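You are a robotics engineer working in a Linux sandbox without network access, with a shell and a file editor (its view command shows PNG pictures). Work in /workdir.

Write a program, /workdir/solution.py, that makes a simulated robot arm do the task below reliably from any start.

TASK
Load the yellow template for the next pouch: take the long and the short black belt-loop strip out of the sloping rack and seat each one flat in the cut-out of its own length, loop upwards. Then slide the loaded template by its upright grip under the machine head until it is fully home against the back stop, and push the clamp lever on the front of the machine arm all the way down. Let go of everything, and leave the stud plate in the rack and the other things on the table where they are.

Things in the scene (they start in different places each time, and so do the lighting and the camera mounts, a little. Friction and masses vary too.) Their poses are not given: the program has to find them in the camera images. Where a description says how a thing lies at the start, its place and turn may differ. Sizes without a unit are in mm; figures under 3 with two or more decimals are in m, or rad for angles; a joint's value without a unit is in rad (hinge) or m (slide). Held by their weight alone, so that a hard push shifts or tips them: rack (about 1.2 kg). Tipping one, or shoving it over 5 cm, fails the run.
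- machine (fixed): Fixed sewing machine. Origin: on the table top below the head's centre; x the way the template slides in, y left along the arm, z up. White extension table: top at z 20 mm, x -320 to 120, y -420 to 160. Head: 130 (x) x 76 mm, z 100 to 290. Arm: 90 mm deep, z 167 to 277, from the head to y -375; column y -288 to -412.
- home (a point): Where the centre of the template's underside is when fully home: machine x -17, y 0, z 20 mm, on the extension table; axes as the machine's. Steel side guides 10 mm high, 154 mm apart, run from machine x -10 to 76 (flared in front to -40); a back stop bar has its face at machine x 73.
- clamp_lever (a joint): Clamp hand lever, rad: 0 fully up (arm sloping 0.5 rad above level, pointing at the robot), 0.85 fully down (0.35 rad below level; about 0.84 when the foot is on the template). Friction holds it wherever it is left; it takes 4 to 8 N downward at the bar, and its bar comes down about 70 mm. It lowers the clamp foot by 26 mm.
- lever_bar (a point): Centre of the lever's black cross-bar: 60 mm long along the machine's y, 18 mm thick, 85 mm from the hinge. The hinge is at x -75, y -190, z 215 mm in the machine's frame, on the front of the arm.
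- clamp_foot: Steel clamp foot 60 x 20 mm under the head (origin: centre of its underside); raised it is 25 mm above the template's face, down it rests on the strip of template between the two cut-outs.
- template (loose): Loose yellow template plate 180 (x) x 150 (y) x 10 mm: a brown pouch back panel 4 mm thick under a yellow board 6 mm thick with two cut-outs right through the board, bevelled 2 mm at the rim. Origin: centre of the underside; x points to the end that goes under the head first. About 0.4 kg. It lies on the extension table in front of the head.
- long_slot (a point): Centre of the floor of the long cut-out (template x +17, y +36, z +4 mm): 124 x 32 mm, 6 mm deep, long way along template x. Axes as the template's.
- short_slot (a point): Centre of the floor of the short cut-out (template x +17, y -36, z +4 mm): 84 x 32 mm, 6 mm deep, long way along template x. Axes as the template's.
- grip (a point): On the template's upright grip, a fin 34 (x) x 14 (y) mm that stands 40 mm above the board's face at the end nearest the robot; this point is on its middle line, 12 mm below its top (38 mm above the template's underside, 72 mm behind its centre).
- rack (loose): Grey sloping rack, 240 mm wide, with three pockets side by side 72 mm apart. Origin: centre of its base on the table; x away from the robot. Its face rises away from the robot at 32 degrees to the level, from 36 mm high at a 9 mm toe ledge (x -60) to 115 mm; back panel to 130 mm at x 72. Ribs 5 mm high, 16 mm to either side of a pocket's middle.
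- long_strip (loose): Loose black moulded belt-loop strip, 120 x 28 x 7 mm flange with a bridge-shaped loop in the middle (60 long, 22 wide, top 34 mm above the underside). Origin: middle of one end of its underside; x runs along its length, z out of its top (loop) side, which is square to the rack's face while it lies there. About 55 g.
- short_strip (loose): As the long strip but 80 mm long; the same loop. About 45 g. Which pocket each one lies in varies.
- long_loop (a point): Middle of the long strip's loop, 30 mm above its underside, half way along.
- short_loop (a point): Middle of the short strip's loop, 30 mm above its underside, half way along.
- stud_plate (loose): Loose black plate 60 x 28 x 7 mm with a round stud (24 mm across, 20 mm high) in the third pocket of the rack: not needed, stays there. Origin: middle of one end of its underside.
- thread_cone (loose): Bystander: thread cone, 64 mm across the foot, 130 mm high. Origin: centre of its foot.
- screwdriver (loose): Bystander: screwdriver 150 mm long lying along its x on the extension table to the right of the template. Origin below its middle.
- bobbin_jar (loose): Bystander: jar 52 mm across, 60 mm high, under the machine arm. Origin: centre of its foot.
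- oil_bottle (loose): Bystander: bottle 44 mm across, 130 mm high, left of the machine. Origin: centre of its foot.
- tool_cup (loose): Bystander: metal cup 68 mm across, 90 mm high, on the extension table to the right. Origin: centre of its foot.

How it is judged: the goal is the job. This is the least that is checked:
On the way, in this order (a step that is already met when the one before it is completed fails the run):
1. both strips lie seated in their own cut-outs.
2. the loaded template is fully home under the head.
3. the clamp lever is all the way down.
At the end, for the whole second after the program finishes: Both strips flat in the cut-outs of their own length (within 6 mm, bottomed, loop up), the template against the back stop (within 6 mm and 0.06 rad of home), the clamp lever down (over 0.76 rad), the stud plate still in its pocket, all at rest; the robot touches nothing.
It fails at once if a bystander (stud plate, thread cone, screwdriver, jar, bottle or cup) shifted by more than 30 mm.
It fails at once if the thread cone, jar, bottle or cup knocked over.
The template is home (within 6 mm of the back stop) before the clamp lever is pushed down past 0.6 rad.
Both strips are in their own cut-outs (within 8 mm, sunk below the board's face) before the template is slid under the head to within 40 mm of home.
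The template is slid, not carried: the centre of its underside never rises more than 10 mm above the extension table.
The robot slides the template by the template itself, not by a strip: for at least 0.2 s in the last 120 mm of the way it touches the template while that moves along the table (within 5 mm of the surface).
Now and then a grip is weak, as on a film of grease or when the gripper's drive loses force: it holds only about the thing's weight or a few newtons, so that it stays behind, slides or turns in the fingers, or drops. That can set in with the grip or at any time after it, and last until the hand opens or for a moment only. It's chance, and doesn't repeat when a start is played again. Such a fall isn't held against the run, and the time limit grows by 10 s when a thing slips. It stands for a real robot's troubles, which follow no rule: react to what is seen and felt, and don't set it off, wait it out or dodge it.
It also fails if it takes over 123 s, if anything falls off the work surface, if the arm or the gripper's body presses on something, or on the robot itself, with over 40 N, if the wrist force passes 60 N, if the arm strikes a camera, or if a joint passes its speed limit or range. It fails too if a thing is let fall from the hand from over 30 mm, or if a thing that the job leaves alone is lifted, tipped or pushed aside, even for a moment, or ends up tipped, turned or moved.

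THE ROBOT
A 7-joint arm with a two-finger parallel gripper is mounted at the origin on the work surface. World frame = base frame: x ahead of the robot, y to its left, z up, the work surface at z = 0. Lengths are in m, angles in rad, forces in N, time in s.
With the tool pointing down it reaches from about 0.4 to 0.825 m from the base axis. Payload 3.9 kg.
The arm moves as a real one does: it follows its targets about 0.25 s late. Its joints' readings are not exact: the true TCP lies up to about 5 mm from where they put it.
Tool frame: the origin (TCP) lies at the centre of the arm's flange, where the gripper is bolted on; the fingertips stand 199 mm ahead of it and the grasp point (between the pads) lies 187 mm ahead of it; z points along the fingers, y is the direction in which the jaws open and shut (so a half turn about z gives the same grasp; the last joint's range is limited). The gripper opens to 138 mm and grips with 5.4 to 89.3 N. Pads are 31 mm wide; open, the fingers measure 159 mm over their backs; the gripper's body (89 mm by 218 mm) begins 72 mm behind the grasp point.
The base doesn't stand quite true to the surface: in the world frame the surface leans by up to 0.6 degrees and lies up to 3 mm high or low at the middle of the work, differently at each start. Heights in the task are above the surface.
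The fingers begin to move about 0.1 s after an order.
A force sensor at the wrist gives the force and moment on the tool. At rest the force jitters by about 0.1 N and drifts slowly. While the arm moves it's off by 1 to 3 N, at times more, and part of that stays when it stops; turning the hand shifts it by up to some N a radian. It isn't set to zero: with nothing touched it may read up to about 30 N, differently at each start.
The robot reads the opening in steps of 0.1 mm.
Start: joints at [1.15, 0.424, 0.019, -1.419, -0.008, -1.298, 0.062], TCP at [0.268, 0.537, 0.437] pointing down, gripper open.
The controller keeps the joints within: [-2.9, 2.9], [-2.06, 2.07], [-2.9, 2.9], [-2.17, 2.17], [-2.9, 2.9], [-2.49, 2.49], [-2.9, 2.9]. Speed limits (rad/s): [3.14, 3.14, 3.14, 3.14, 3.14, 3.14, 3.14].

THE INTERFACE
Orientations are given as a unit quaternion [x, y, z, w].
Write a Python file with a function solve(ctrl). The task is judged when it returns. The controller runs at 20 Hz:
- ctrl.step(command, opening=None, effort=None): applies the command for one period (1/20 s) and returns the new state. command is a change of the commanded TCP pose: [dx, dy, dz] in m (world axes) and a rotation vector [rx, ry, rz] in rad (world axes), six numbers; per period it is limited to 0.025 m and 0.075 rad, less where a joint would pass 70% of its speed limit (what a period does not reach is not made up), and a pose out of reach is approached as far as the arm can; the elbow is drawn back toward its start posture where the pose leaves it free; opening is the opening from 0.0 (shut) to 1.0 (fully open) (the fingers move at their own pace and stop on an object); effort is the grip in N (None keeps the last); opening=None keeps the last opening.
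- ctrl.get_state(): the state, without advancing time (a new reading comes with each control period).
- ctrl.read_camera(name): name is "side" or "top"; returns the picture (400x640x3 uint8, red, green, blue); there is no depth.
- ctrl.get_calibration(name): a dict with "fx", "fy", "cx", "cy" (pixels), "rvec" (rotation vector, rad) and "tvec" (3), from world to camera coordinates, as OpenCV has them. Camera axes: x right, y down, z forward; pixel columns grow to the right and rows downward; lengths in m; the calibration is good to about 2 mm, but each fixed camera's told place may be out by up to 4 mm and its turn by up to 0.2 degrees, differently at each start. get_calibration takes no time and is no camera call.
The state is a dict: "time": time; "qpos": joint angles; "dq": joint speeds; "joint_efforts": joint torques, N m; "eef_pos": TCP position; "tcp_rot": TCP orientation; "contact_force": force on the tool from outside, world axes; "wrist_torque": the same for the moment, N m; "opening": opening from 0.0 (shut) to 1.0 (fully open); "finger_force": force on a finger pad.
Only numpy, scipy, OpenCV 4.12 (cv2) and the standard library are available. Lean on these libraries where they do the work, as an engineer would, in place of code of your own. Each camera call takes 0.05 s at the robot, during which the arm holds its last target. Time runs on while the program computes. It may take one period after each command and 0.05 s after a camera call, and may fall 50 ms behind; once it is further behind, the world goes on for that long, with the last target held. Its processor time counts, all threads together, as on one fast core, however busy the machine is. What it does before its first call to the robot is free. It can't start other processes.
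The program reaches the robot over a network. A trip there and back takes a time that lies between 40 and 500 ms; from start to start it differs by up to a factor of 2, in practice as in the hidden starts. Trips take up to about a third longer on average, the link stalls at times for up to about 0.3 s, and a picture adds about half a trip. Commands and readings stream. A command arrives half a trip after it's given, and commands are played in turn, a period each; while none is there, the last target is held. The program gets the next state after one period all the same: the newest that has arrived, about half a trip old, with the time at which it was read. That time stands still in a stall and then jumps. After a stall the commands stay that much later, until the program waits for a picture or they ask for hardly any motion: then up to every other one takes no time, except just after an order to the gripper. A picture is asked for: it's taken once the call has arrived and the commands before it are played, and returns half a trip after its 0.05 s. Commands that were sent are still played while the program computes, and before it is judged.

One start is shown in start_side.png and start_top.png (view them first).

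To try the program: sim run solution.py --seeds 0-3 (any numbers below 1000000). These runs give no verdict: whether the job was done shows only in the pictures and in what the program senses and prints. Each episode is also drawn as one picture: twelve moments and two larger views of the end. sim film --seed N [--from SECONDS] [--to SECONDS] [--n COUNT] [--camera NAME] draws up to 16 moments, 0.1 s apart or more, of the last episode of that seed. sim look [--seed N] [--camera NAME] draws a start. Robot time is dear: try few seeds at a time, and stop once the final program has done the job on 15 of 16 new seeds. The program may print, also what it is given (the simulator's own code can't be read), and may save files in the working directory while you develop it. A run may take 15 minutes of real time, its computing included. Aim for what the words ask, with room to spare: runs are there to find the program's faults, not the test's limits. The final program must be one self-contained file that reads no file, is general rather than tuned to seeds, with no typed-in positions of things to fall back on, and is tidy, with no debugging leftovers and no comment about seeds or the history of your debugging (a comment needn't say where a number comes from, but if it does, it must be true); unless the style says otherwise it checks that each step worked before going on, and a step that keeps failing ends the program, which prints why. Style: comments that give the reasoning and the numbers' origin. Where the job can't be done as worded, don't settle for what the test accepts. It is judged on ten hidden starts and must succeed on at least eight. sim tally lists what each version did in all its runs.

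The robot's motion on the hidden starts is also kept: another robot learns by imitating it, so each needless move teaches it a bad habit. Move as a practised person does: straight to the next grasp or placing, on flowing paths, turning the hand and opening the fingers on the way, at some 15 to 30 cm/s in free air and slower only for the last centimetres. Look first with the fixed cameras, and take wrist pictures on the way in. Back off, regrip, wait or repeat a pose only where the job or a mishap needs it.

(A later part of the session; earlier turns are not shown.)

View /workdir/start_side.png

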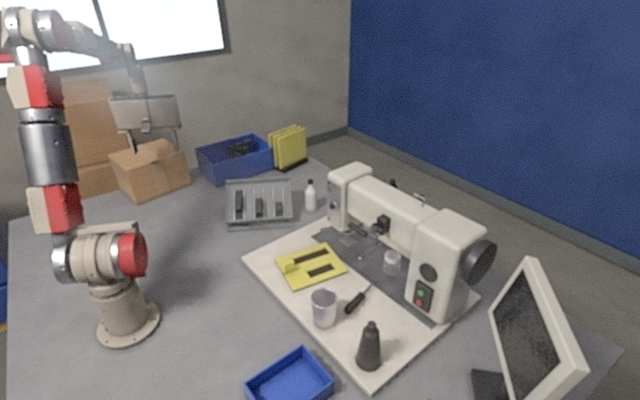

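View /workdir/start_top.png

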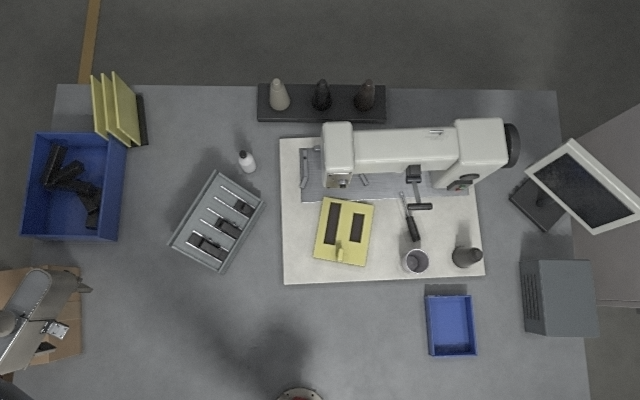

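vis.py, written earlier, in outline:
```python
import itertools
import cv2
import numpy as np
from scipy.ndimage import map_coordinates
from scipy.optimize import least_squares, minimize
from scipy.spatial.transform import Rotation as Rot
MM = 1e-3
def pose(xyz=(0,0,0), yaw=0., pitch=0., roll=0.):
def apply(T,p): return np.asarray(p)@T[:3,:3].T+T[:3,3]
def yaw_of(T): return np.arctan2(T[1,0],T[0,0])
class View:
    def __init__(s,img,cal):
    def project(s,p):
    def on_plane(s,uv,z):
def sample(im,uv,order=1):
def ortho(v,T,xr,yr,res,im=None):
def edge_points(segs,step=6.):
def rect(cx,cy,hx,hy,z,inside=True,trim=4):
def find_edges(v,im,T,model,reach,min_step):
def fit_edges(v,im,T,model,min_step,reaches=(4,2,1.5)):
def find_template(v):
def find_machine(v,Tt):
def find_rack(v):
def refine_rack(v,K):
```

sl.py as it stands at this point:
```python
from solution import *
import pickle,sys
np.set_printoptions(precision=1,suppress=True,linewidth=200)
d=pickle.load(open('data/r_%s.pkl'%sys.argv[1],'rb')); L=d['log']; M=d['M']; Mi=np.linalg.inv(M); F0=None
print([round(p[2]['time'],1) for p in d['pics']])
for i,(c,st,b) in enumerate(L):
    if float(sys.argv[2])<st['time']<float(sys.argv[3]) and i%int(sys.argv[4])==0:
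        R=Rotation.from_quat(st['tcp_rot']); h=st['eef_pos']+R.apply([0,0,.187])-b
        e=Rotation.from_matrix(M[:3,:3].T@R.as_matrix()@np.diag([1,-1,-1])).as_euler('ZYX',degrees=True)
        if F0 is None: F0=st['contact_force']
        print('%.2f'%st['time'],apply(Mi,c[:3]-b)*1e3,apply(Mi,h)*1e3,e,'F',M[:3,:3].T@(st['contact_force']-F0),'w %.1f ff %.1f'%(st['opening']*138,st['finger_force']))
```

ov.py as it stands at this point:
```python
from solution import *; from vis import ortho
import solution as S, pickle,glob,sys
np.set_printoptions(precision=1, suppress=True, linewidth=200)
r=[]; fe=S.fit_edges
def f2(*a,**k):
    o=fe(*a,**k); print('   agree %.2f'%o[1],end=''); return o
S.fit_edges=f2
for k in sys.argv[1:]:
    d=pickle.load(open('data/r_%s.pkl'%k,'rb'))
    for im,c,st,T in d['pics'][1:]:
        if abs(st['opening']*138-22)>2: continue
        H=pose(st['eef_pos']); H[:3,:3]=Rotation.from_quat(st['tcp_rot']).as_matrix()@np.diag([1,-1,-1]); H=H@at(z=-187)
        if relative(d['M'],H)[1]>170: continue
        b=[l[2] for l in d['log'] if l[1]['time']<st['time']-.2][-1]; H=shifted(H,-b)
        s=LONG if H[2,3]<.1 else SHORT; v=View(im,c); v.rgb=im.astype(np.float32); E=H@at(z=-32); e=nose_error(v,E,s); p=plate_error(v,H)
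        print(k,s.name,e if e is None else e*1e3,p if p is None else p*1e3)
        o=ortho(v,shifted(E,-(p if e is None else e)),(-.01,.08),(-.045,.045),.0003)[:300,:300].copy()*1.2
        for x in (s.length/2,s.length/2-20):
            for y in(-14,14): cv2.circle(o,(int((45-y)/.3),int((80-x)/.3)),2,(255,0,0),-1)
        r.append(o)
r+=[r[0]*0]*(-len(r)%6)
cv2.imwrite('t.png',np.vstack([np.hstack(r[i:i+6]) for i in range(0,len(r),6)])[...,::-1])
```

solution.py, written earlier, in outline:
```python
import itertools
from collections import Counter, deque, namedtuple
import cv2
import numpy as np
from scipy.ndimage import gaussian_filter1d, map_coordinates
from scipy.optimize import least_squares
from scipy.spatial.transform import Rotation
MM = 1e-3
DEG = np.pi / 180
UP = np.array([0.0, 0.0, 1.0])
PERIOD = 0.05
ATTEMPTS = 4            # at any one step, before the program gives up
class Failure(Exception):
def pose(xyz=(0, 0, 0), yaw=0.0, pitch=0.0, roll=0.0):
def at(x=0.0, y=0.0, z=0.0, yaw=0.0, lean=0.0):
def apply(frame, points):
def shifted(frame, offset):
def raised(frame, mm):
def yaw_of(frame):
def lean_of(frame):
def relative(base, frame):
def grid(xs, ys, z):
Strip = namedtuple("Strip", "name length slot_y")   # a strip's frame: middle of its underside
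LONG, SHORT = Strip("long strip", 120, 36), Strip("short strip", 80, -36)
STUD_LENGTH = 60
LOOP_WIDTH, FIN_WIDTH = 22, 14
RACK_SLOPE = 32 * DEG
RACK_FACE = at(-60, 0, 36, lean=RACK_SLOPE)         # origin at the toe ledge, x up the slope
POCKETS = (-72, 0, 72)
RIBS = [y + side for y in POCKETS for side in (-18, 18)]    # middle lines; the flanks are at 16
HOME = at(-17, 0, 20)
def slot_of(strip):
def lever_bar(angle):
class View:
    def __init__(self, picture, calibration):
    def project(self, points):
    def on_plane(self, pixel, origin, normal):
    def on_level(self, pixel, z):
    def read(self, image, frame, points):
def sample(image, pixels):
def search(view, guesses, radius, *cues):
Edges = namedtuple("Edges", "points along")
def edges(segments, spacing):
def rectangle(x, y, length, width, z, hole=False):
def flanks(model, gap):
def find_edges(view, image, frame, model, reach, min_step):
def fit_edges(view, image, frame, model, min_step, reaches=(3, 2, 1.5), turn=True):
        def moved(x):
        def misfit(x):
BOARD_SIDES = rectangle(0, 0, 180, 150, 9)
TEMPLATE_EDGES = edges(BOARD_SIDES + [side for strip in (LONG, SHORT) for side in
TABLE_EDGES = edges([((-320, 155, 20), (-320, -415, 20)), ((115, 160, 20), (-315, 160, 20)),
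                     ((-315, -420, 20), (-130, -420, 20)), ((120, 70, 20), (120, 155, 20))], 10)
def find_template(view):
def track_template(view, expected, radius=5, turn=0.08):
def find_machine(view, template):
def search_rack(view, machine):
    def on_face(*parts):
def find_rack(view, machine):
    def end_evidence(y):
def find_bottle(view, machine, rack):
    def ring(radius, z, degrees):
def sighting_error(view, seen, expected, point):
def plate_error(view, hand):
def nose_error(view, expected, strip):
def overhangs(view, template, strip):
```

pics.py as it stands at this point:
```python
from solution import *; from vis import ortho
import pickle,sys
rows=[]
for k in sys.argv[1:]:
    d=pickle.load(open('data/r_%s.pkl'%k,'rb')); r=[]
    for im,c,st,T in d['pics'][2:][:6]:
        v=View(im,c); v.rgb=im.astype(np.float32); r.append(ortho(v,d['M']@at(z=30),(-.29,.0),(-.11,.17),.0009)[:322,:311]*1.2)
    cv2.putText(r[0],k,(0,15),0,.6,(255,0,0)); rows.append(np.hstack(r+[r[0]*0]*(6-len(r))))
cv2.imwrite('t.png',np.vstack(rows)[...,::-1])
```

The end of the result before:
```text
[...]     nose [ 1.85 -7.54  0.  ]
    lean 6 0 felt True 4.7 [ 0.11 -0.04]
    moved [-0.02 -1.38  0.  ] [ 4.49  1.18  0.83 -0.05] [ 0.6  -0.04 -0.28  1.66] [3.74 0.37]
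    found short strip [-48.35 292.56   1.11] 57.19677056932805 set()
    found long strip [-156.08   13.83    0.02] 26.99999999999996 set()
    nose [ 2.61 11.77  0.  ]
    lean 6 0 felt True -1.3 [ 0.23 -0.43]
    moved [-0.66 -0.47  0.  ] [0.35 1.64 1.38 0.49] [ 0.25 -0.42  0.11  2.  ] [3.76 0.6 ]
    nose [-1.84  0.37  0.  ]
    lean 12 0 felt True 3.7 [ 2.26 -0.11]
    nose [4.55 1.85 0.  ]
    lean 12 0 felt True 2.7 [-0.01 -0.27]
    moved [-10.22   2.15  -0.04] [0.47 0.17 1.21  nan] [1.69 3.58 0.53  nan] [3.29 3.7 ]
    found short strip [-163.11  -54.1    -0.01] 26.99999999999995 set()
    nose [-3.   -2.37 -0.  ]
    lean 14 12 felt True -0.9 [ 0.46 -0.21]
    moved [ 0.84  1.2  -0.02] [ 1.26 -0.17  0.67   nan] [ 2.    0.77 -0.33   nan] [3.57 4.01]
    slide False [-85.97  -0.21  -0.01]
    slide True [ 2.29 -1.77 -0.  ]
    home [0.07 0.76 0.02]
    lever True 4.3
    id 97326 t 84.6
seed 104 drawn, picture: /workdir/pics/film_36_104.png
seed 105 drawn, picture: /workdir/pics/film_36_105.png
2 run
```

```bash
cd /workdir && cat > pics.py <<'E'
from solution import *; from vis import ortho
import pickle,sys
r=[]
for k in sys.argv[1:]:
    d=pickle.load(open('data/r_%s.pkl'%k,'rb'))
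    for im,c,st,T in d['pics'][2:]:
        v=View(im,c); v.rgb=im.astype(np.float32); o=ortho(v,d['M']@at(z=30),(-.29,.0),(-.14,.14),.0009)[:322,:311].copy()*1.2; cv2.putText(o,'%s %.1f'%(k,st['time']),(0,15),0,.6,(255,0,0)); r.append(o)
r+=[r[0]*0]*(-len(r)%6)
cv2.imwrite('t.png',np.vstack([np.hstack(r[i:i+6]) for i in range(0,len(r),6)])[...,::-1])
E
python3 pics.py 97326 2>/dev/null; python3 sl.py 97326 41 52.5 2 | cut -c1-120
```

View /workdir/t.png

```text
[0.4, 4.5, 9.8, 16.4, 20.4, 28.5, 35.2, 39.4, 45.1, 50.3, 54.9, 62.6, 67.5, 72.8, 82.2, 85.3]
41.01 [-160.   -54.7   69.8] [-159.3  -54.2   86.8] [  1.  -12.3  -0.1] F [0. 0. 0.] w 22.0 ff 8.0
41.12 [-160.   -54.7   68.8] [-159.9  -55.3   80.2] [  1.2 -12.1  -0. ] F [0.2 0.8 0.1] w 22.0 ff 8.0
41.23 [-160.   -54.7   67.8] [-160.   -55.1   76. ] [  1.3 -12.   -0. ] F [ 0.1  0.7 -0.7] w 22.0 ff 8.0
41.33 [-160.   -54.7   66.8] [-160.   -54.8   73.6] [  1.4 -12.   -0. ] F [ 0.3  0.5 -0.4] w 22.0 ff 8.0
41.42 [-160.   -54.7   65.8] [-160.   -54.6   72. ] [  1.4 -12.   -0. ] F [ 0.2  0.6 -0.1] w 22.0 ff 8.0
41.52 [-160.   -54.7   64.8] [-160.   -54.4   70.6] [  1.5 -12.   -0. ] F [ 0.2  0.5 -0.6] w 22.0 ff 8.0
41.62 [-160.   -54.7   63.8] [-160.1  -54.5   69.5] [  1.5 -12.   -0. ] F [ 0.2  0.5 -0.2] w 22.0 ff 8.0
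41.73 [-160.   -54.7   62.8] [-160.1  -54.5   68.4] [  1.5 -12.   -0. ] F [ 0.5  0.7 -0.5] w 22.0 ff 8.0
41.83 [-160.   -54.7   61.8] [-160.1  -54.6   67.3] [  1.4 -12.   -0. ] F [ 0.4  0.4 -0.1] w 22.0 ff 8.0
41.92 [-160.   -54.7   60.8] [-160.1  -54.7   66.3] [  1.4 -12.   -0. ] F [ 0.4  0.9 -0.3] w 22.0 ff 8.0
42.02 [-160.   -54.7   59.8] [-159.9  -54.7   65.6] [  1.4 -12.    0. ] F [-0.2  1.   2.8] w 22.0 ff 8.0
42.12 [-160.   -54.7   58.8] [-159.3  -54.7   64.9] [  1.4 -12.1  -0. ] F [0.7 0.9 3.1] w 22.0 ff 8.0
42.21 [-160.   -54.7   57.8] [-158.8  -54.7   64.2] [  1.4 -12.2  -0. ] F [1.2 0.9 3.6] w 22.0 ff 8.0
42.32 [-160.   -54.7   56.8] [-158.3  -54.7   63.4] [  1.5 -12.3  -0. ] F [2.  0.4 4.6] w 22.0 ff 8.0
42.42 [-160.   -54.7   55.8] [-159.   -54.8   61.9] [  1.4 -12.2  -0. ] F [1.8 0.5 4.5] w 22.0 ff 8.0
42.51 [-160.   -54.7   54.8] [-158.5  -54.8   61.1] [  1.4 -12.2  -0. ] F [1.9 0.7 4.7] w 22.0 ff 8.0
42.62 [-160.   -54.7   53.8] [-157.9  -54.8   60. ] [  1.5 -12.4  -0.1] F [2.4 0.1 4.1] w 22.0 ff 8.0
42.73 [-160.   -54.7   52.8] [-157.8  -54.8   59.7] [  1.5 -12.4  -0.1] F [ 0.2  0.3 12.9] w 22.0 ff 8.0
42.82 [-160.   -54.7   55.2] [-157.8  -54.7   59.5] [  1.5 -12.4  -0.1] F [-0.7  0.3 17.1] w 22.0 ff 8.0
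42.92 [-160.   -54.7   65.1] [-157.7  -54.8   58.7] [  1.5 -12.4  -0. ] F [-1.   0.5 16.9] w 22.0 ff 8.0
43.02 [-160.   -53.7   78.3] [-157.7  -54.8   57.7] [  1.5 -12.4  -0. ] F [-1.   0.6 17.1] w 22.0 ff 8.0
43.08 [-160.1  -42.9   92.4] [-157.7  -54.8   57.1] [  1.5 -12.4  -0. ] F [-0.8  0.8 17. ] w 22.0 ff 8.0
43.23 [-159.9  -18.6  104.3] [-157.6  -54.8   56. ] [  1.5 -12.4  -0. ] F [-0.8  0.7 16.2] w 22.0 ff 8.0
43.33 [-159.2    9.8  111.1] [-157.6  -54.8   56. ] [  1.5 -12.4  -0. ] F [-0.5  0.2 15.4] w 22.0 ff 8.0
43.42 [-158.2   36.2  113.3] [-160.1  -54.6   56.1] [  1.4 -12.   -0. ] F [4.  0.2 1.1] w 22.0 ff 8.0
43.52 [-157.4   57.1  114.8] [-169.4  -53.1   58. ] [  1.4 -10.7   0.2] F [-1.   1.1 -1.6] w 22.0 ff 8.0
43.60 [-157.    67.2  115.6] [-167.4  -53.2   66.3] [  1.3 -11.    0. ] F [-0.6 -0.5 -0.5] w 22.0 ff 8.0
43.60 [-157.    68.5  115.7] [-167.4  -53.2   66.3] [  1.3 -11.    0. ] F [-0.6 -0.5 -0.5] w 22.0 ff 8.0
43.83 [-157.    68.5  115.7] [-162.8  -25.4   93.8] [  1.3 -12.7  -0.1] F [ 0.3 -1.  -0.2] w 22.0 ff 8.0
43.92 [-157.    68.5  115.7] [-159.9   -3.5  102.5] [  1.4 -14.1  -0.1] F [ 1.  -0.9  0.1] w 22.0 ff 8.0
44.02 [-157.    68.5  115.7] [-156.7   24.5  109.5] [  1.8 -16.2  -0.1] F [ 0.8  0.3 -0.1] w 22.0 ff 8.0
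44.12 [-157.    68.5  115.7] [-157.7   47.2  111.7] [  2.2 -17.4  -0. ] F [ 0.1  2.6 -1.2] w 22.0 ff 8.0
44.21 [-157.    68.5  115.7] [-157.7   58.1  113.9] [  2.2 -18.4  -0. ] F [-0.2  0.3 -0.3] w 22.0 ff 8.0
44.32 [-157.    68.5  115.7] [-157.5   68.4  115.6] [  2.2 -19.3   0.1] F [-1.   1.6  0.3] w 22.0 ff 8.0
44.42 [-157.    68.5  115.7] [-157.4   70.3  116.3] [  1.9 -19.7   0.1] F [ 0.1  0.5 -0.1] w 22.0 ff 8.0
45.14 [-161.5   66.6  115.7] [-161.6   66.3  115.7] [  1.4 -20.    0. ] F [-0.1  0.7  0.1] w 22.0 ff 8.0
45.22 [-161.5   65.2  115.6] [-161.6   66.3  115.5] [  1.4 -20.    0. ] F [-0.   0.4  0. ] w 22.0 ff 8.0
45.33 [-161.5   57.3  115. ] [-161.7   66.3  115.4] [  1.4 -20.   -0. ] F [0.2 0.5 0.1] w 22.0 ff 8.0
45.44 [-161.3   41.7  113.8] [-161.6   66.3  115.4] [  1.4 -20.   -0. ] F [ 0.3  0.5 -0.2] w 22.0 ff 8.0
45.54 [-161.1   21.   112.2] [-161.6   66.5  115.4] [  1.4 -20.   -0. ] F [0.1 0.6 0.1] w 22.0 ff 8.0
45.64 [-160.9   -0.4  110.6] [-161.6   66.5  115.4] [  1.4 -20.   -0. ] F [0.1 0.6 0.1] w 22.0 ff 8.0
45.74 [-160.7  -17.7  109. ] [-161.2   65.1  115.4] [  1.5 -20.   -0.1] F [-0.1  2.2  0.1] w 22.0 ff 8.0
45.84 [-160.6  -31.4  104.5] [-162.    57.4  114. ] [  1.5 -19.5  -0.3] F [0.3 0.5 0.4] w 22.0 ff 8.0
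45.93 [-160.3  -42.3   96.1] [-164.9   47.4  110.3] [  1.5 -18.3  -0.5] F [1.2 0.5 0.2] w 22.0 ff 8.0
46.03 [-160.1  -50.7   87.8] [-166.3   31.3  107.5] [  1.5 -16.8  -0.6] F [ 0.5  0.2 -0.9] w 22.0 ff 8.0
46.14 [-160.   -54.5   80.9] [-165.7   11.5  106.5] [  1.4 -15.2  -0.6] F [-0.8 -0.6 -0.5] w 22.0 ff 8.0
46.24 [-160.   -54.7   76.1] [-165.    -6.7  106.4] [  1.2 -14.   -0.5] F [1.6 0.2 0.8] w 22.0 ff 8.0
46.33 [-160.   -54.7   73.3] [-164.4  -22.9  104.3] [  1.  -13.1  -0.4] F [ 1.7 -0.8  0.3] w 22.0 ff 8.0
46.44 [-160.   -54.7   72.3] [-164.5  -40.6   98.6] [  0.7 -12.3  -0.4] F [ 1.4 -2.4 -0.7] w 22.0 ff 8.0
46.54 [-160.   -54.7   71.3] [-163.8  -49.4   92.6] [  0.7 -11.9  -0.3] F [ 0.5  0.8 -1.3] w 22.0 ff 8.0
46.64 [-160.   -54.7   70.3] [-160.3  -55.5   87.6] [  0.8 -12.1  -0.2] F [ 0.7  0.3 -0.1] w 22.0 ff 8.0
46.74 [-160.   -54.7   69.3] [-159.3  -56.3   82. ] [  1.  -12.1  -0.1] F [ 0.6 -0.2  0.5] w 22.0 ff 8.0
46.83 [-160.   -54.7   68.3] [-159.8  -56.    77.7] [  1.2 -12.   -0.1] F [ 0.9  0.2 -0.3] w 22.0 ff 8.0
46.94 [-160.   -54.7   67.3] [-159.8  -55.3   74.6] [  1.3 -12.   -0. ] F [ 0.3  0.1 -0.5] w 22.0 ff 8.0
47.04 [-160.   -54.7   66.3] [-159.9  -54.8   72.7] [  1.4 -12.   -0. ] F [ 0.4  0.1 -0.7] w 22.0 ff 8.0
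47.14 [-160.   -54.7   65.3] [-160.   -54.6   71.3] [  1.4 -12.   -0. ] F [ 0.8  0.1 -0.4] w 22.0 ff 8.0
47.23 [-160.   -54.7   64.3] [-160.   -54.5   70.2] [  1.5 -12.   -0. ] F [ 0.4  0.1 -0.4] w 22.0 ff 8.0
47.33 [-160.   -54.7   63.3] [-160.   -54.5   69.2] [  1.5 -12.   -0. ] F [ 0.6  0.7 -0.7] w 22.0 ff 8.0
47.44 [-160.   -54.7   62.3] [-160.1  -54.6   68. ] [  1.5 -12.   -0. ] F [ 0.2  1.  -0.4] w 22.0 ff 8.0
47.54 [-160.   -54.7   61.3] [-160.1  -54.7   66.9] [  1.4 -12.   -0. ] F [-0.2  0.8  0.1] w 22.0 ff 8.0
47.63 [-160.   -54.7   60.3] [-160.1  -54.7   66. ] [  1.4 -12.   -0. ] F [-0.3  0.7  0.2] w 22.0 ff 8.0
47.74 [-160.   -54.7   59.3] [-160.1  -54.7   64.9] [  1.4 -12.   -0. ] F [0.2 0.8 0.1] w 22.0 ff 8.0
47.83 [-160.   -54.7   58.3] [-160.1  -54.8   64. ] [  1.4 -12.   -0. ] F [0.3 0.6 0. ] w 22.0 ff 8.0
47.94 [-160.   -54.7   57.3] [-160.1  -54.8   62.9] [  1.4 -12.   -0. ] F [ 0.5  0.5 -0.1] w 22.0 ff 8.0
48.04 [-160.   -54.7   56.3] [-160.1  -54.8   62. ] [  1.4 -12.   -0. ] F [-1.3  1.2  3.9] w 22.0 ff 8.0
48.14 [-160.   -54.7   55.3] [-159.5  -54.9   61.6] [  1.4 -12.1  -0. ] F [-1.3  0.6  5.4] w 22.0 ff 8.0
48.23 [-160.   -54.7   54.3] [-159.8  -54.9   60.7] [  1.4 -12.1  -0. ] F [-1.9  0.3  5.5] w 22.0 ff 8.0
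48.34 [-160.   -54.7   53.3] [-160.1  -54.9   59.3] [  1.4 -12.   -0. ] F [-1.8  0.2  5.6] w 22.0 ff 8.0
48.44 [-160.   -54.7   52.3] [-160.   -54.9   58.7] [  1.5 -12.    0. ] F [-3.9  0.3 10.8] w 22.0 ff 8.0
48.54 [-158.6  -54.6   51.8] [-158.1  -54.8   58.6] [  1.6 -12.1  -0. ] F [-5.7  0.4 17. ] w 22.0 ff 8.0
48.64 [-159.4  -54.7   55.3] [-157.6  -54.8   57.9] [  1.7 -12.2  -0. ] F [-4.6  0.7 15.7] w 22.0 ff 8.0
48.74 [-162.4  -53.6   67.7] [-157.3  -54.8   57.1] [  1.7 -12.2  -0.1] F [-4.2  0.4 16.1] w 22.0 ff 8.0
48.84 [-169.4  -44.    77.5] [-157.1  -54.8   56.2] [  1.7 -12.3  -0.1] F [-3.8  0.6 16.3] w 22.0 ff 8.0
48.94 [-184.6  -29.2   80.4] [-156.9  -54.8   55.4] [  1.7 -12.3  -0.1] F [-3.5  0.4 16. ] w 22.0 ff 8.0
49.03 [-206.1  -20.6   84.7] [-158.1  -54.4   52.7] [  1.7 -12.1  -0. ] F [ 0.5  0.9 -0.9] w 29.5 ff 0.0
49.14 [-227.   -20.3   90. ] [-158.5  -54.3   52.4] [  1.6 -12.1  -0. ] F [1.8 0.  1. ] w 48.7 ff 0.0
49.24 [-241.8  -20.6   89.6] [-162.7  -53.    53.7] [  1.5 -11.5   0.1] F [-0.2  0.  -2.3] w 51.6 ff 0.0
49.33 [-246.4  -20.8   80. ] [-164.8  -50.2   62.3] [  1.5 -11.6  -0. ] F [ 1.  -1.1 -0.6] w 51.9 ff 0.0
49.44 [-245.5  -20.7   67.8] [-171.3  -40.9   71.8] [  1.5 -11.5   0. ] F [-0.1  0.6  0.4] w 52.0 ff 0.0
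49.54 [-244.9  -20.7   60.9] [-185.7  -30.    77.2] [  1.6 -10.5   0.1] F [ 0.6 -1.4  0.7] w 52.0 ff 0.1
50.31 [-244.8  -20.7   60. ] [-244.3  -24.4   61.8] [ 1.  -5.1 -0. ] F [ 0.4  0.8 -0.2] w 52.0 ff 0.0
50.40 [-244.9  -20.7   60.5] [-244.5  -23.9   60.8] [ 1.  -5.1 -0. ] F [0.6 1.2 0. ] w 52.0 ff 0.0
50.50 [-245.6  -20.7   68.6] [-244.6  -23.1   60.3] [ 1.1 -5.  -0. ] F [0.4 0.5 0.1] w 52.0 ff 0.0
50.60 [-247.1  -20.8   85.4] [-244.7  -22.4   60. ] [ 1.2 -5.  -0. ] F [0.5 0.3 0.4] w 52.0 ff 0.0
50.69 [-248.4  -20.8  103.1] [-244.8  -21.8   59.9] [ 1.3 -5.  -0. ] F [0.5 0.4 0.2] w 52.0 ff 0.0
50.79 [-248.9  -20.4  120.3] [-244.9  -21.3   59.8] [ 1.4 -5.  -0. ] F [0.5 0.3 0. ] w 52.0 ff 0.0
50.91 [-249.4  -18.9  132.7] [-245.2  -20.4   59.8] [ 1.5 -4.9  0. ] F [1.5 0.5 0.5] w 52.0 ff 0.0
51.01 [-250.4  -15.7  136. ] [-250.3  -18.8   62.9] [ 1.6 -4.3 -0. ] F [ 0.4  0.5 -1.1] w 52.0 ff 0.0
51.11 [-252.2  -10.1  137.3] [-251.9  -19.    74.8] [ 1.6 -4.3 -0. ] F [-0.1  0.5 -0.6] w 52.0 ff 0.0
51.20 [-254.8   -2.   139.2] [-251.9  -18.9   88.8] [ 1.6 -4.4 -0. ] F [0.6 0.5 0.7] w 52.0 ff 0.0
51.31 [-258.3    8.9  141.7] [-252.3  -18.4  105.5] [ 1.7 -4.5  0. ] F [ 0.5 -0.6  0.5] w 52.0 ff 0.0
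51.41 [-262.7   22.8  144.9] [-252.8  -17.4  117.9] [ 1.8 -4.5  0. ] F [ 0.7 -0.1  0.6] w 52.0 ff 0.0
51.51 [-268.    39.5  148.8] [-252.7  -15.7  126.5] [ 2.1 -4.6  0. ] F [0.1 0.1 0.4] w 52.0 ff 0.0
51.61 [-274.2   58.9  153.3] [-253.1  -12.5  131.8] [ 2.5 -4.7  0. ] F [ 1.  1. -0.] w 52.0 ff 0.0
51.70 [-281.3   81.   158.4] [-254.4   -8.4  135.4] [ 3.  -4.7 -0. ] F [ 0.8  0.4 -0.2] w 52.0 ff 0.0
51.81 [-289.1  105.3  164. ] [-256.9    0.1  139. ] [ 4.1 -4.7 -0.1] F [ 0.3  0.4 -0.3] w 52.0 ff 0.0
51.90 [-297.4  131.5  170.1] [-260.    11.7  142. ] [ 5.5 -4.6 -0. ] F [ 1.4 -0.1 -0.7] w 52.0 ff 0.0
52.01 [-306.3  159.3  176.5] [-264.6   28.2  145.8] [ 7.5 -4.5 -0. ] F [ 0.7 -0.3 -0.4] w 52.0 ff 0.0
52.11 [-315.5  188.2  183.2] [-269.9   45.9  149.9] [ 9.7 -4.3  0. ] F [ 0.1 -0.6  0.4] w 52.0 ff 0.0
52.20 [-325.   217.8  190.1] [-275.6   64.2  154.1] [12.  -4.1  0. ] F [ 1.  -0.6 -0.8] w 52.0 ff 0.0
52.31 [-334.5  247.5  196.9] [-283.    88.3  159.7] [15.  -3.9  0. ] F [-0.1  0.3 -0. ] w 52.0 ff 0.0
52.40 [-343.9  277.   203.8] [-289.9  110.7  164.9] [17.8 -3.7  0. ] F [ 0.7 -0.3 -0.6] w 52.0 ff 0.0
```

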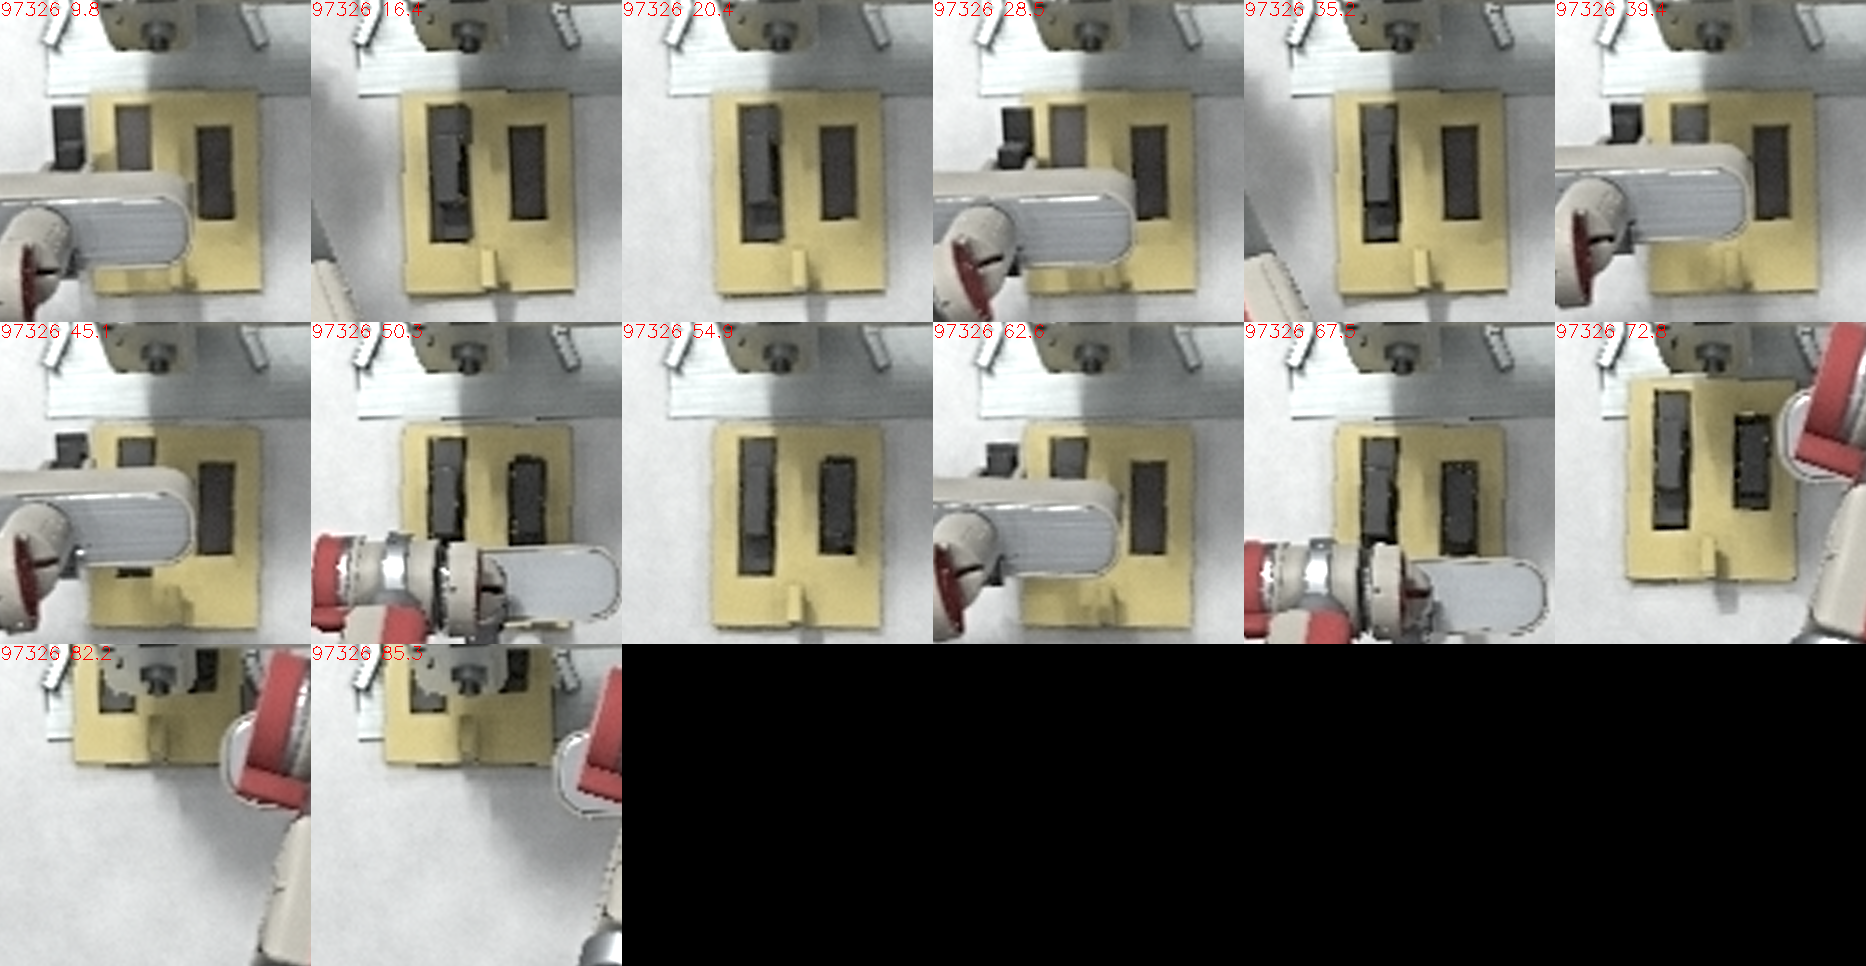

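```bash
cd /workdir && python3 ov.py 97326 2>&1 | grep -v WARN; cp t.png u.png; cat > tt.py <<'E'
from solution import *; from vis import ortho
import pickle,sys
np.set_printoptions(precision=2,suppress=True,linewidth=200)
d=pickle.load(open('data/r_%s.pkl'%sys.argv[1],'rb')); r=[]
for i,(im,c,st,T) in enumerate(d['pics']):
    v=View(im,c); v.rgb=im.astype(np.float32)
    if T is None: T=find_template(v)
    t=track_template(v,T); f,a=fit_edges(v,v.yellow,T,TEMPLATE_EDGES,3); g,b=fit_edges(v,v.grey,T,TEMPLATE_EDGES._replace(points=TEMPLATE_EDGES.points[104:],along=TEMPLATE_EDGES.along[104:]),8)
    print(i,'%.1f'%st['time'],np.array(relative(d['M'],T)),None if t is None else np.array(relative(d['M'],t)),np.array(relative(d['M'],f)),'%.2f'%a,np.array(relative(d['M'],g)),'%.2f'%b,overhangs(v,T,SHORT))
E
python3 tt.py 97326
```

View /workdir/u.png

```text
   agree 1.00   agree 0.6397326 long strip [ 0.8 -1.5  0. ] [-1.  -1.9  0. ]
   agree 1.00   agree 0.7097326 long strip [ 2.6 11.8  0. ] [-2.6  5.3 -0. ]
   agree 1.00   agree 0.7197326 short strip [-1.8  0.4  0. ] [-3.8  0.7  0. ]
   agree 1.00   agree 0.6697326 short strip [4.5 1.8 0. ] [-1.5  1.5  0. ]
   agree 1.00   agree 0.6497326 short strip [ 3.3 -1.6  0. ] [-5.1 -2.7 -0. ]
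0 0.4 [-172.37  -17.24    0.03] [-171.7   -17.29    0.02] [-172.37  -17.24    0.03] 0.94 [-171.98  -16.99    0.02] 1.00 [-0.02 -0.47 -0.15  1.4 ]
1 4.5 [-172.37  -17.24    0.03] [-170.75  -17.32    0.02] [-172.3   -17.21    0.03] 0.92 [-171.99  -16.99    0.02] 1.00 [-0.04 -0.47 -0.24  1.38]
2 9.8 [-172.37  -17.24    0.03] [-171.01  -17.26    0.02] [-172.03  -17.2     0.03] 0.72 [-172.16  -17.38    0.03] 0.72 [-0.03 -0.4  -0.57  1.36]
3 16.4 [-172.37  -17.24    0.03] [-172.36  -18.62    0.03] [-172.6   -18.65    0.03] 0.81 [-171.95  -18.63    0.03] 0.77 [ 1.94  0.   -1.63  1.6 ]
4 20.4 [-172.36  -18.62    0.03] [-171.22  -18.45    0.02] [-172.32  -18.44    0.02] 0.83 [-171.86  -18.48    0.02] 0.77 [ 0.4  -0.12 -0.2   1.38]
5 28.5 [-171.22  -18.45    0.02] [-170.81  -18.85    0.02] [-172.09  -18.68    0.02] 0.66 [-171.82  -19.12    0.03] 0.70 [ 0.17 -1.18 -0.36  2.27]
6 35.2 [-171.22  -18.45    0.02] [-171.87  -18.93    0.02] [-172.34  -18.65    0.03] 0.92 [-171.93  -18.93    0.02] 0.95 [ 0.64 -0.99 -0.33  2.54]
7 39.4 [-171.87  -18.93    0.02] [-171.02  -18.66    0.02] [-172.11  -18.61    0.02] 0.67 [-171.01  -18.82    0.01] 0.54 [-0.13 -0.49  0.08  1.67]
8 45.1 [-171.87  -18.93    0.02] [-183.91  -17.12   -0.02] [-184.08  -17.12   -0.02] 0.67 [-183.48  -17.63   -0.02] 0.65 [ -1.16 -12.66    nan    nan]
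9 50.3 [-171.87  -18.93    0.02] [-182.14  -17.04   -0.02] [-182.41  -17.22   -0.01] 0.61 [-178.76  -18.01    0.03] 0.68 [ 0.4  -8.22  1.87   nan]
10 54.9 [-182.14  -17.04   -0.02] [-183.32  -17.05   -0.01] [-183.39  -16.96   -0.01] 0.95 [-183.03  -17.13   -0.01] 0.95 [1.01 2.59 0.36 0.96]
11 62.6 [-183.32  -17.05   -0.01] [-183.52  -16.77   -0.01] [-183.69  -16.85   -0.01] 0.72 [-182.26  -16.79   -0.02] 0.66 [ 0.07 -0.17 -0.07  0.41]
12 67.5 [-183.32  -17.05   -0.01] [-182.46  -15.86   -0.03] [-182.98  -16.26   -0.02] 0.66 [-182.29  -16.25   -0.03] 0.82 [1.   0.81 0.57  nan]
13 72.8 [-182.46  -15.86   -0.03] [-167.36   -0.06   -0.01] [80657.93 -2674.38    -0.02] 0.00 [-185.17  -16.39   -0.14] 0.16 [nan nan nan nan]
14 82.2 [-141.56   -0.12   -0.01] None [-135.51   -2.98    0.04] 0.13 [-137.6    -2.34   -0.08] 0.15 [nan nan nan nan]
15 85.3 [-141.56   -0.12   -0.01] None [-135.13   -3.65    0.05] 0.17 [-138.62   -2.67   -0.1 ] 0.09 [nan nan nan nan]
```

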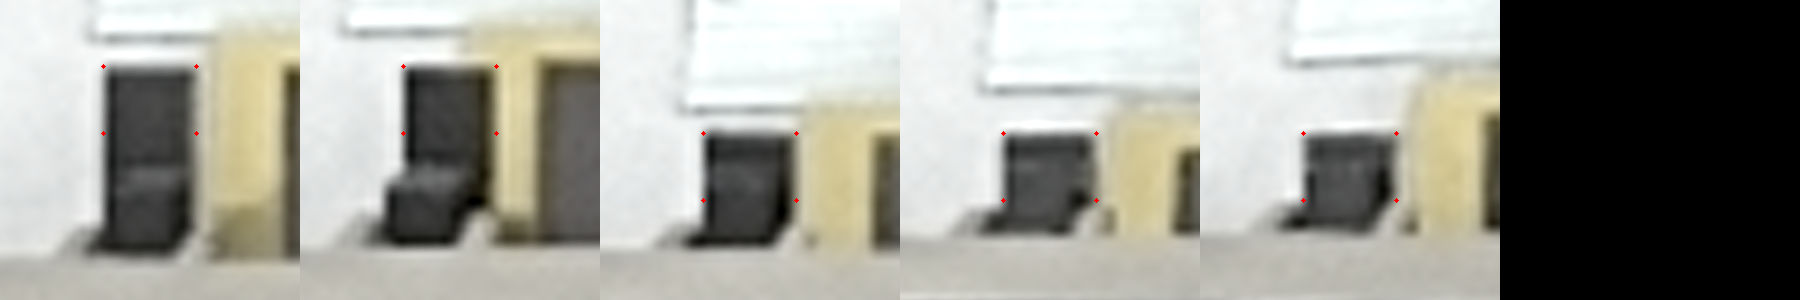

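```bash
cd /workdir && python3 sl.py 97326 68 72 2 | cut -c1-120; python3 sl.py 96059 15 33 4 | cut -c1-120 | awk '$1<21 || $1>25'
```

```text
[0.4, 4.5, 9.8, 16.4, 20.4, 28.5, 35.2, 39.4, 45.1, 50.3, 54.9, 62.6, 67.5, 72.8, 82.2, 85.3]
68.02 [-256.3  -16.1   60. ] [-256.4  -16.6   59.8] [-0.8 -3.   0. ] F [0. 0. 0.] w 52.0 ff 0.0
68.12 [-256.3  -16.1   60. ] [-256.4  -16.4   59.8] [-0.7 -3.   0. ] F [-0.   0.   0.3] w 52.0 ff 0.0
68.22 [-256.3  -16.1   60. ] [-256.4  -16.2   59.7] [-0.7 -3.   0. ] F [-0.   0.   0.4] w 42.8 ff 0.0
68.32 [-256.3  -16.1   60. ] [-256.4  -16.2   59.7] [-0.7 -3.  -0. ] F [-0.   0.   0.4] w 18.0 ff 0.0
68.40 [-256.3  -16.1   60. ] [-256.4  -16.3   59.7] [-0.7 -3.  -0. ] F [-0.2 -0.1  1.1] w 14.0 ff 13.0
68.52 [-255.7  -15.8   60. ] [-256.4  -16.3   59.7] [-0.7 -3.  -0. ] F [-0.2 -0.   1.2] w 14.0 ff 13.0
68.62 [-252.5  -14.3   60. ] [-256.4  -16.3   59.7] [-0.7 -3.  -0. ] F [-0.1 -0.1  0.7] w 14.0 ff 13.0
68.72 [-246.4  -11.3   60. ] [-256.4  -16.3   59.7] [-0.7 -3.   0. ] F [-0.1  0.1  1. ] w 14.0 ff 13.0
68.82 [-238.5   -7.5   60. ] [-256.4  -16.3   59.7] [-0.7 -3.   0. ] F [-0.1  0.   0.7] w 14.0 ff 13.0
68.92 [-230.9   -3.8   60. ] [-256.4  -16.3   59.7] [-0.7 -3.   0. ] F [-0.2  0.   0.8] w 14.0 ff 13.0
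69.00 [-225.5   -1.2   60. ] [-256.4  -16.3   59.7] [-0.7 -3.  -0. ] F [-1.4  0.5  6.2] w 14.0 ff 13.0
69.12 [-223.2   -0.1   60. ] [-256.4  -16.2   59.6] [-0.7 -2.8 -0.1] F [-5.3 -0.9 21.4] w 14.0 ff 13.0
69.22 [-223.    0.   60.] [-255.1  -16.    59.3] [-0.8 -2.5 -0.2] F [-9.4 -1.4 24.1] w 14.0 ff 13.0
69.32 [-222.7    0.    60. ] [-247.5  -13.4   59.3] [-0.7 -2.7 -0.3] F [-4.1 -1.7 16.7] w 14.0 ff 13.0
69.39 [-221.    0.   60.] [-242.3  -10.6   59.2] [-0.5 -2.7 -0.3] F [-3.6 -1.5 17.3] w 14.0 ff 13.0
69.52 [-216.9    0.    60. ] [-235.    -7.    59.2] [-0.3 -2.7 -0.4] F [-3.7 -1.5 17.4] w 14.0 ff 13.0
69.62 [-210.1    0.    60. ] [-231.2   -5.2   59.2] [-0.2 -2.7 -0.4] F [-3.7 -2.3 16.6] w 14.0 ff 13.0
69.72 [-200.5    0.    60. ] [-229.4   -4.3   59.2] [-0.2 -2.7 -0.4] F [-4.4 -1.8 17.2] w 14.0 ff 13.0
69.81 [-188.5    0.    60. ] [-228.4   -3.8   59.2] [-0.2 -2.7 -0.4] F [-4.4 -1.6 17.7] w 14.0 ff 13.0
69.92 [-174.7    0.    60. ] [-227.7   -3.6   59.2] [-0.1 -2.7 -0.4] F [-4.9 -1.8 18.3] w 14.0 ff 13.0
69.99 [-159.9   -0.    60. ] [-226.4   -3.2   58.8] [-0.2 -2.9 -0.3] F [-5.  -1.6 15.6] w 14.1 ff 8.0
70.11 [-145.    0.   60.] [-221.3   -1.7   58.1] [-0.5 -3.8 -0.1] F [-4.9 -0.7 14.8] w 14.0 ff 8.0
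70.22 [-130.9    0.    60. ] [-212.1   -0.8   57.1] [-0.5 -5.3 -0. ] F [-0.7  0.6  2.1] w 14.0 ff 8.0
70.31 [-118.3    0.    60. ] [-202.4   -0.5   56.7] [-0.4 -6.8 -0. ] F [0.1 0.2 1.9] w 14.0 ff 8.0
70.40 [-108.1    0.    60. ] [-191.1   -0.6   56.5] [-0.4 -8.6 -0. ] F [-0.5 -0.1  0.6] w 14.0 ff 8.0
70.51 [-100.5    0.    60. ] [-176.    -0.2   56.5] [ -0.3 -11.    0. ] F [-0.2 -1.1  0.9] w 4.6 ff 0.0
70.59 [-98.    0.   60.4] [-164.2    0.1   56.4] [ -0.3 -12.9   0. ] F [-0.4  0.5 -0.3] w 0.8 ff 0.0
70.72 [-101.3   -0.1   68.3] [-146.8    0.1   56.1] [ -0.3 -15.7   0.1] F [ 1.3 -0.7 -1.5] w 0.4 ff 0.0
70.82 [-109.4   -0.7   88.9] [-133.9    0.1   56. ] [ -0.3 -17.8   0.1] F [ 0.6 -1.2 -0.3] w 0.4 ff 0.0
70.92 [-119.4   -2.3  116.5] [-122.7    0.1   56. ] [ -0.3 -19.5   0.1] F [-0.5 -0.1  1.1] w 0.4 ff 0.0
71.02 [-127.8   -4.9  143. ] [-113.8    0.1   56. ] [ -0.3 -21.    0.1] F [-0.3 -0.   0.3] w 0.4 ff 0.0
71.12 [-135.2   -8.4  169.6] [-107.3   -0.1   57.9] [ -0.2 -22.    0. ] F [0.5 0.2 0.1] w 0.4 ff 0.0
71.22 [-143.5  -12.4  199.5] [-106.1    1.2   60.4] [ -0.  -22.2   0. ] F [ 0.7 -0.  -2.7] w 0.4 ff 0.0
71.32 [-151.8  -16.6  229.5] [-109.1    1.1   74.7] [  0.  -22.3  -0. ] F [-0.  -0.5  0.2] w 0.4 ff 0.0
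71.41 [-158.8  -24.7  256.3] [-114.4    0.3   94.1] [  0.  -21.9   0. ] F [ 0.3 -0.1 -0.5] w 0.4 ff 0.0
71.51 [-163.2  -41.2  276.8] [-121.5    0.4  117.9] [  0.2 -21.    0.1] F [ 0.2 -0.2  0.5] w 0.4 ff 0.0
71.62 [-164.6  -66.1  289.7] [-129.7    1.7  145.4] [  0.6 -19.5   0.2] F [ 0.5 -0.3  1.7] w 0.4 ff 0.0
71.72 [-163.3  -96.6  295.1] [-137.1   -0.6  173. ] [  0.7 -17.8   0.3] F [ 0.8 -0.3  1.3] w 0.4 ff 0.0
71.82 [-160.6 -128.2  296.1] [-144.6   -4.5  201.7] [  0.7 -15.9   0.3] F [1.5 0.7 0.9] w 0.4 ff 0.0
71.92 [-158.1 -156.4  296.4] [-151.4  -11.7  229.2] [  0.6 -14.1   0.3] F [0.2 1.8 1.6] w 0.4 ff 0.0
[0.3, 4.2, 9.1, 15.3, 17.1, 19.9, 22.3, 27.9, 32.7, 38.4, 46.4, 51.3, 57.6, 60.9]
15.45 [-363.6  373.5   84.3] [-363.7  373.5   84.8] [ 75.6 -24.   -0. ] F [0. 0. 0.] w 52.0 ff 0.0
15.64 [-363.6  373.5   84.3] [-363.6  373.4   84.3] [ 75.6 -24.   -0. ] F [0.1 0.1 0.4] w 48.9 ff 0.0
15.85 [-360.8  368.7   84.3] [-361.   368.5   84. ] [ 75.6 -24.   -0. ] F [-0.2  0.   1.4] w 22.0 ff 8.0
16.05 [-360.3  370.8   88.7] [-361.3  367.9   83.4] [ 75.5 -24.   -0. ] F [-0.2  0.   0.4] w 22.0 ff 1.0
16.24 [-359.2  375.1  102. ] [-362.2  367.    83. ] [ 75.6 -23.8  -0. ] F [ 0.2 -0.   0.6] w 22.0 ff 0.9
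16.45 [-356.8  372.7  130.4] [-362.6  369.2   85.7] [ 75.5 -23.6   0.3] F [-0.3 -0.3 -0.7] w 22.0 ff 0.9
16.64 [-347.2  360.1  133.6] [-360.6  373.4  102. ] [ 75.4 -23.7   0.2] F [-0.7  0.  -0.2] w 22.0 ff 0.9
17.23 [-339.4  348.   135.9] [-340.3  350.9  132.7] [ 68.6 -23.6   0.1] F [0.4 0.  0.4] w 0.4 ff 0.0
17.43 [-344.1  336.5  164.5] [-338.8  349.6  133.2] [ 68.  -23.7   0. ] F [-0.2 -0.  -0.4] w 0.4 ff 0.0
17.62 [-347.6  335.4  197.2] [-341.3  346.5  139.4] [ 67.7 -23.6   0.2] F [-0.2  0.6 -1.5] w 0.4 ff 0.0
17.82 [-359.   353.7  208.5] [-345.   338.2  165.9] [ 67.8 -23.6   0.1] F [-0.8 -0.8 -1. ] w 0.4 ff 0.0
18.02 [-382.4  391.3  216. ] [-347.2  337.   192.6] [ 67.5 -23.3   0.1] F [ 0.8 -0.6  0.4] w 0.4 ff 0.0
18.23 [-413.9  442.   226.2] [-353.1  345.4  206.8] [ 66.2 -20.9  -0.2] F [ 2.  -7.8 -1.6] w 0.6 ff 0.0
18.42 [-446.2  494.   236.6] [-375.4  383.   218.7] [ 65.9 -17.8   0.3] F [ 0.1 -1.4  0.8] w 0.4 ff 0.0
18.62 [-471.9  535.3  244.9] [-404.9  434.5  229.6] [ 65.7 -12.7   0.4] F [ 1.5 -1.2  0.5] w 0.4 ff 0.0
18.82 [-486.   558.   249.4] [-440.3  489.7  239.7] [66.2 -7.8  0.4] F [0.  1.1 0.4] w 0.4 ff 0.0
19.02 [-489.4  563.4  250.5] [-468.4  530.7  247.7] [66.4 -3.8  0.2] F [-0.   0.2 -0.6] w 0.4 ff 0.0
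19.23 [-489.4  563.4  250.5] [-483.2  553.   252. ] [66.3 -1.5  0.2] F [-0.1  0.2 -0.1] w 0.4 ff 0.0
19.43 [-489.4  563.4  250.5] [-487.8  562.2  251.8] [66.6 -0.7  0.1] F [ 0.2 -0.3  0.2] w 0.4 ff 0.0
20.00 [-492.1  568.1  250.5] [-492.1  568.2  250.2] [66.8 -0.  -0. ] F [-0.1 -0.6  0. ] w 0.4 ff 0.0
20.20 [-487.7  561.4  246.7] [-492.2  568.1  250.2] [66.8 -0.  -0. ] F [ 0.1 -0.6  0.1] w 0.4 ff 0.0
20.40 [-471.7  537.1  232.8] [-491.6  567.8  250.2] [66.9 -0.1  0. ] F [-0.3 -0.3 -0.1] w 41.0 ff 0.0
20.60 [-444.7  496.3  209.5] [-486.7  561.5  242.4] [67.5 -1.1  0.1] F [-0.8  0.7 -0.1] w 51.8 ff 0.0
20.80 [-413.2  448.6  182.2] [-470.2  537.6  229.1] [68.7 -4.2  0.2] F [-0.1  1.3 -0.2] w 52.0 ff 0.0
25.09 [-163.7  117.5  121.5] [-211.3  181.9  126.3] [ 18.9 -21.2   0.6] F [-0.7 -1.6 -0.6] w 22.0 ff 8.0
25.29 [-154.4  105.2  120.9] [-185.3  148.   124.6] [  9.  -20.7   0.6] F [-0.1 -0.9 -0.4] w 22.0 ff 8.0
25.48 [-152.3  102.4  120.8] [-167.6  124.3  123.6] [  2.3 -20.4   0.6] F [ 0.9  0.8 -0.1] w 22.0 ff 8.0
25.68 [-152.3  102.4  120.8] [-157.   108.3  122.8] [ -1.6 -20.2   0.5] F [-1.  -0.5 -0.2] w 22.0 ff 8.0
25.88 [-152.3  102.4  120.8] [-152.9   98.8  122.3] [ -3.  -20.1   0.1] F [-0.1 -1.  -0.7] w 22.0 ff 8.0
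26.08 [-152.3  102.4  120.8] [-152.8  101.3  120. ] [ -2.9 -19.9  -0.1] F [-0.5 -1.  -0.2] w 22.0 ff 8.0
26.29 [-152.3  102.4  120.8] [-151.9  107.2  119.2] [ -2.3 -19.9  -0.2] F [-0.9 -0.6 -0.4] w 22.0 ff 8.0
26.48 [-152.3  102.4  120.8] [-150.4  104.9  121.1] [ -2.6 -20.1  -0.1] F [-0.8 -0.4 -0.8] w 22.0 ff 8.0
26.68 [-152.3  102.4  120.8] [-151.7  102.8  120.8] [ -2.8 -20.   -0. ] F [-0.7 -0.7 -0.3] w 22.0 ff 8.0
26.88 [-152.3  102.4  120.8] [-152.2  102.3  120.7] [ -2.8 -20.   -0. ] F [-0.3 -0.9 -0.3] w 22.0 ff 8.0
27.09 [-152.3  102.4  120.8] [-152.3  102.3  120.6] [ -2.8 -20.   -0. ] F [-0.3 -0.8 -0.5] w 22.0 ff 8.0
27.29 [-152.3  102.4  120.8] [-152.4  102.3  120.5] [ -2.8 -20.   -0. ] F [-0.3 -0.8 -0.3] w 22.0 ff 8.0
27.49 [-152.3  102.4  120.8] [-152.4  102.3  120.5] [ -2.8 -20.   -0. ] F [-0.1 -0.7 -0.3] w 22.0 ff 8.0
28.07 [-163.2   99.8  119.9] [-163.4  103.8  120.5] [ -2.8 -20.   -0. ] F [-0.2 -0.9 -0.5] w 22.0 ff 8.0
28.27 [-162.    70.9  115.1] [-163.3  103.8  120.4] [ -2.8 -20.    0. ] F [-0.2 -0.7 -0.1] w 22.0 ff 8.0
28.47 [-160.3   29.3  108.2] [-168.1   94.9  116.9] [ -2.7 -17.9  -0.2] F [-1.7  0.6 -1.5] w 22.0 ff 8.0
28.68 [-159.6    0.9   99.3] [-164.5   67.   115.6] [ -2.7 -12.2  -0.3] F [-1.3 -1.4  0.2] w 22.0 ff 8.0
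28.88 [-160.3  -17.3   82.5] [-161.8   30.8  109.7] [-2.9 -4.6 -0.4] F [-0.6  0.1  0. ] w 22.0 ff 8.0
29.07 [-160.5  -20.3   71.4] [-161.1   -3.4   99.7] [-3.7 -0.  -0.2] F [-0.8 -3.8  1. ] w 22.0 ff 8.0
29.27 [-160.5  -20.3   68.2] [-160.5  -17.8   85.8] [-3.4  1.3 -0. ] F [ 0.4 -0.9  0. ] w 22.0 ff 8.0
29.48 [-160.5  -20.3   66.2] [-158.6  -19.7   75.1] [-2.9  1.7  0. ] F [-0.5 -0.9 -0.8] w 22.0 ff 8.0
29.68 [-160.5  -20.3   64.2] [-157.1  -19.4   70.9] [-2.7  1.6  0. ] F [-0.1 -1.  -0.7] w 22.0 ff 8.0
29.87 [-160.5  -20.3   62.2] [-159.1  -18.4   67.2] [-2.6  1.9  0. ] F [-0.4 -1.2 -0.6] w 22.0 ff 8.0
30.07 [-160.5  -20.3   60.2] [-159.9  -16.7   64.6] [-2.5  2.   0. ] F [-0.6 -1.2 -0. ] w 22.0 ff 8.0
30.27 [-160.5  -20.3   58.2] [-159.9  -18.3   63. ] [-2.9  1.9  0. ] F [-0.4 -0.2  3.6] w 22.0 ff 8.0
30.48 [-160.5  -20.3   56.2] [-160.7  -21.1   60. ] [-2.7  2.  -0. ] F [-0.2 -0.3 -0.8] w 22.0 ff 8.0
30.68 [-160.5  -20.3   54.2] [-160.6  -20.7   58.1] [-2.8  2.  -0. ] F [-0.6 -0.5  0.1] w 22.0 ff 8.0
30.87 [-160.5  -20.3   52.2] [-160.1  -20.7   57.1] [-2.8  2.  -0. ] F [-0.2 -1.   3.1] w 22.0 ff 8.0
31.07 [-160.5  -20.3   50.2] [-159.6  -20.7   56.3] [-2.8  1.9 -0. ] F [-0.4 -0.7 10.4] w 22.0 ff 8.0
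31.27 [-154.6  -21.    59.4] [-154.1  -21.5   56.1] [-2.8  2.  -0.1] F [-0.7 -0.9 16.9] w 22.0 ff 8.0
31.48 [-164.2   -2.    79.3] [-156.6  -19.9   50.8] [-2.8  2.3  0. ] F [-1.1 -0.6 -0.7] w 44.2 ff 0.0
31.67 [-201.1   17.5   85.3] [-160.2  -20.7   54.8] [-3.   2.8 -0.1] F [-1.4 -0.4 -1.7] w 51.9 ff 0.0
31.88 [-240.4   19.6   92.2] [-166.4   -6.3   75.3] [-3.3  0.4 -0.2] F [-0.4 -3.3 -0.5] w 52.0 ff 0.0
32.07 [-250.7   20.2   78.2] [-196.8   19.7   84.2] [-2.6 -4.1  0.1] F [ 1.2 -3.7  0.7] w 52.0 ff 0.0
32.27 [-246.6   20.    60.6] [-234.5   24.    89.4] [-2.7 -9.4  0. ] F [-1.9 -2.5  1.2] w 52.0 ff 0.0
32.86 [-246.6   20.    60.5] [-246.3   22.2   62.3] [ -2.7 -13.    0.1] F [-0.6 -0.6  0.2] w 52.0 ff 0.0
```

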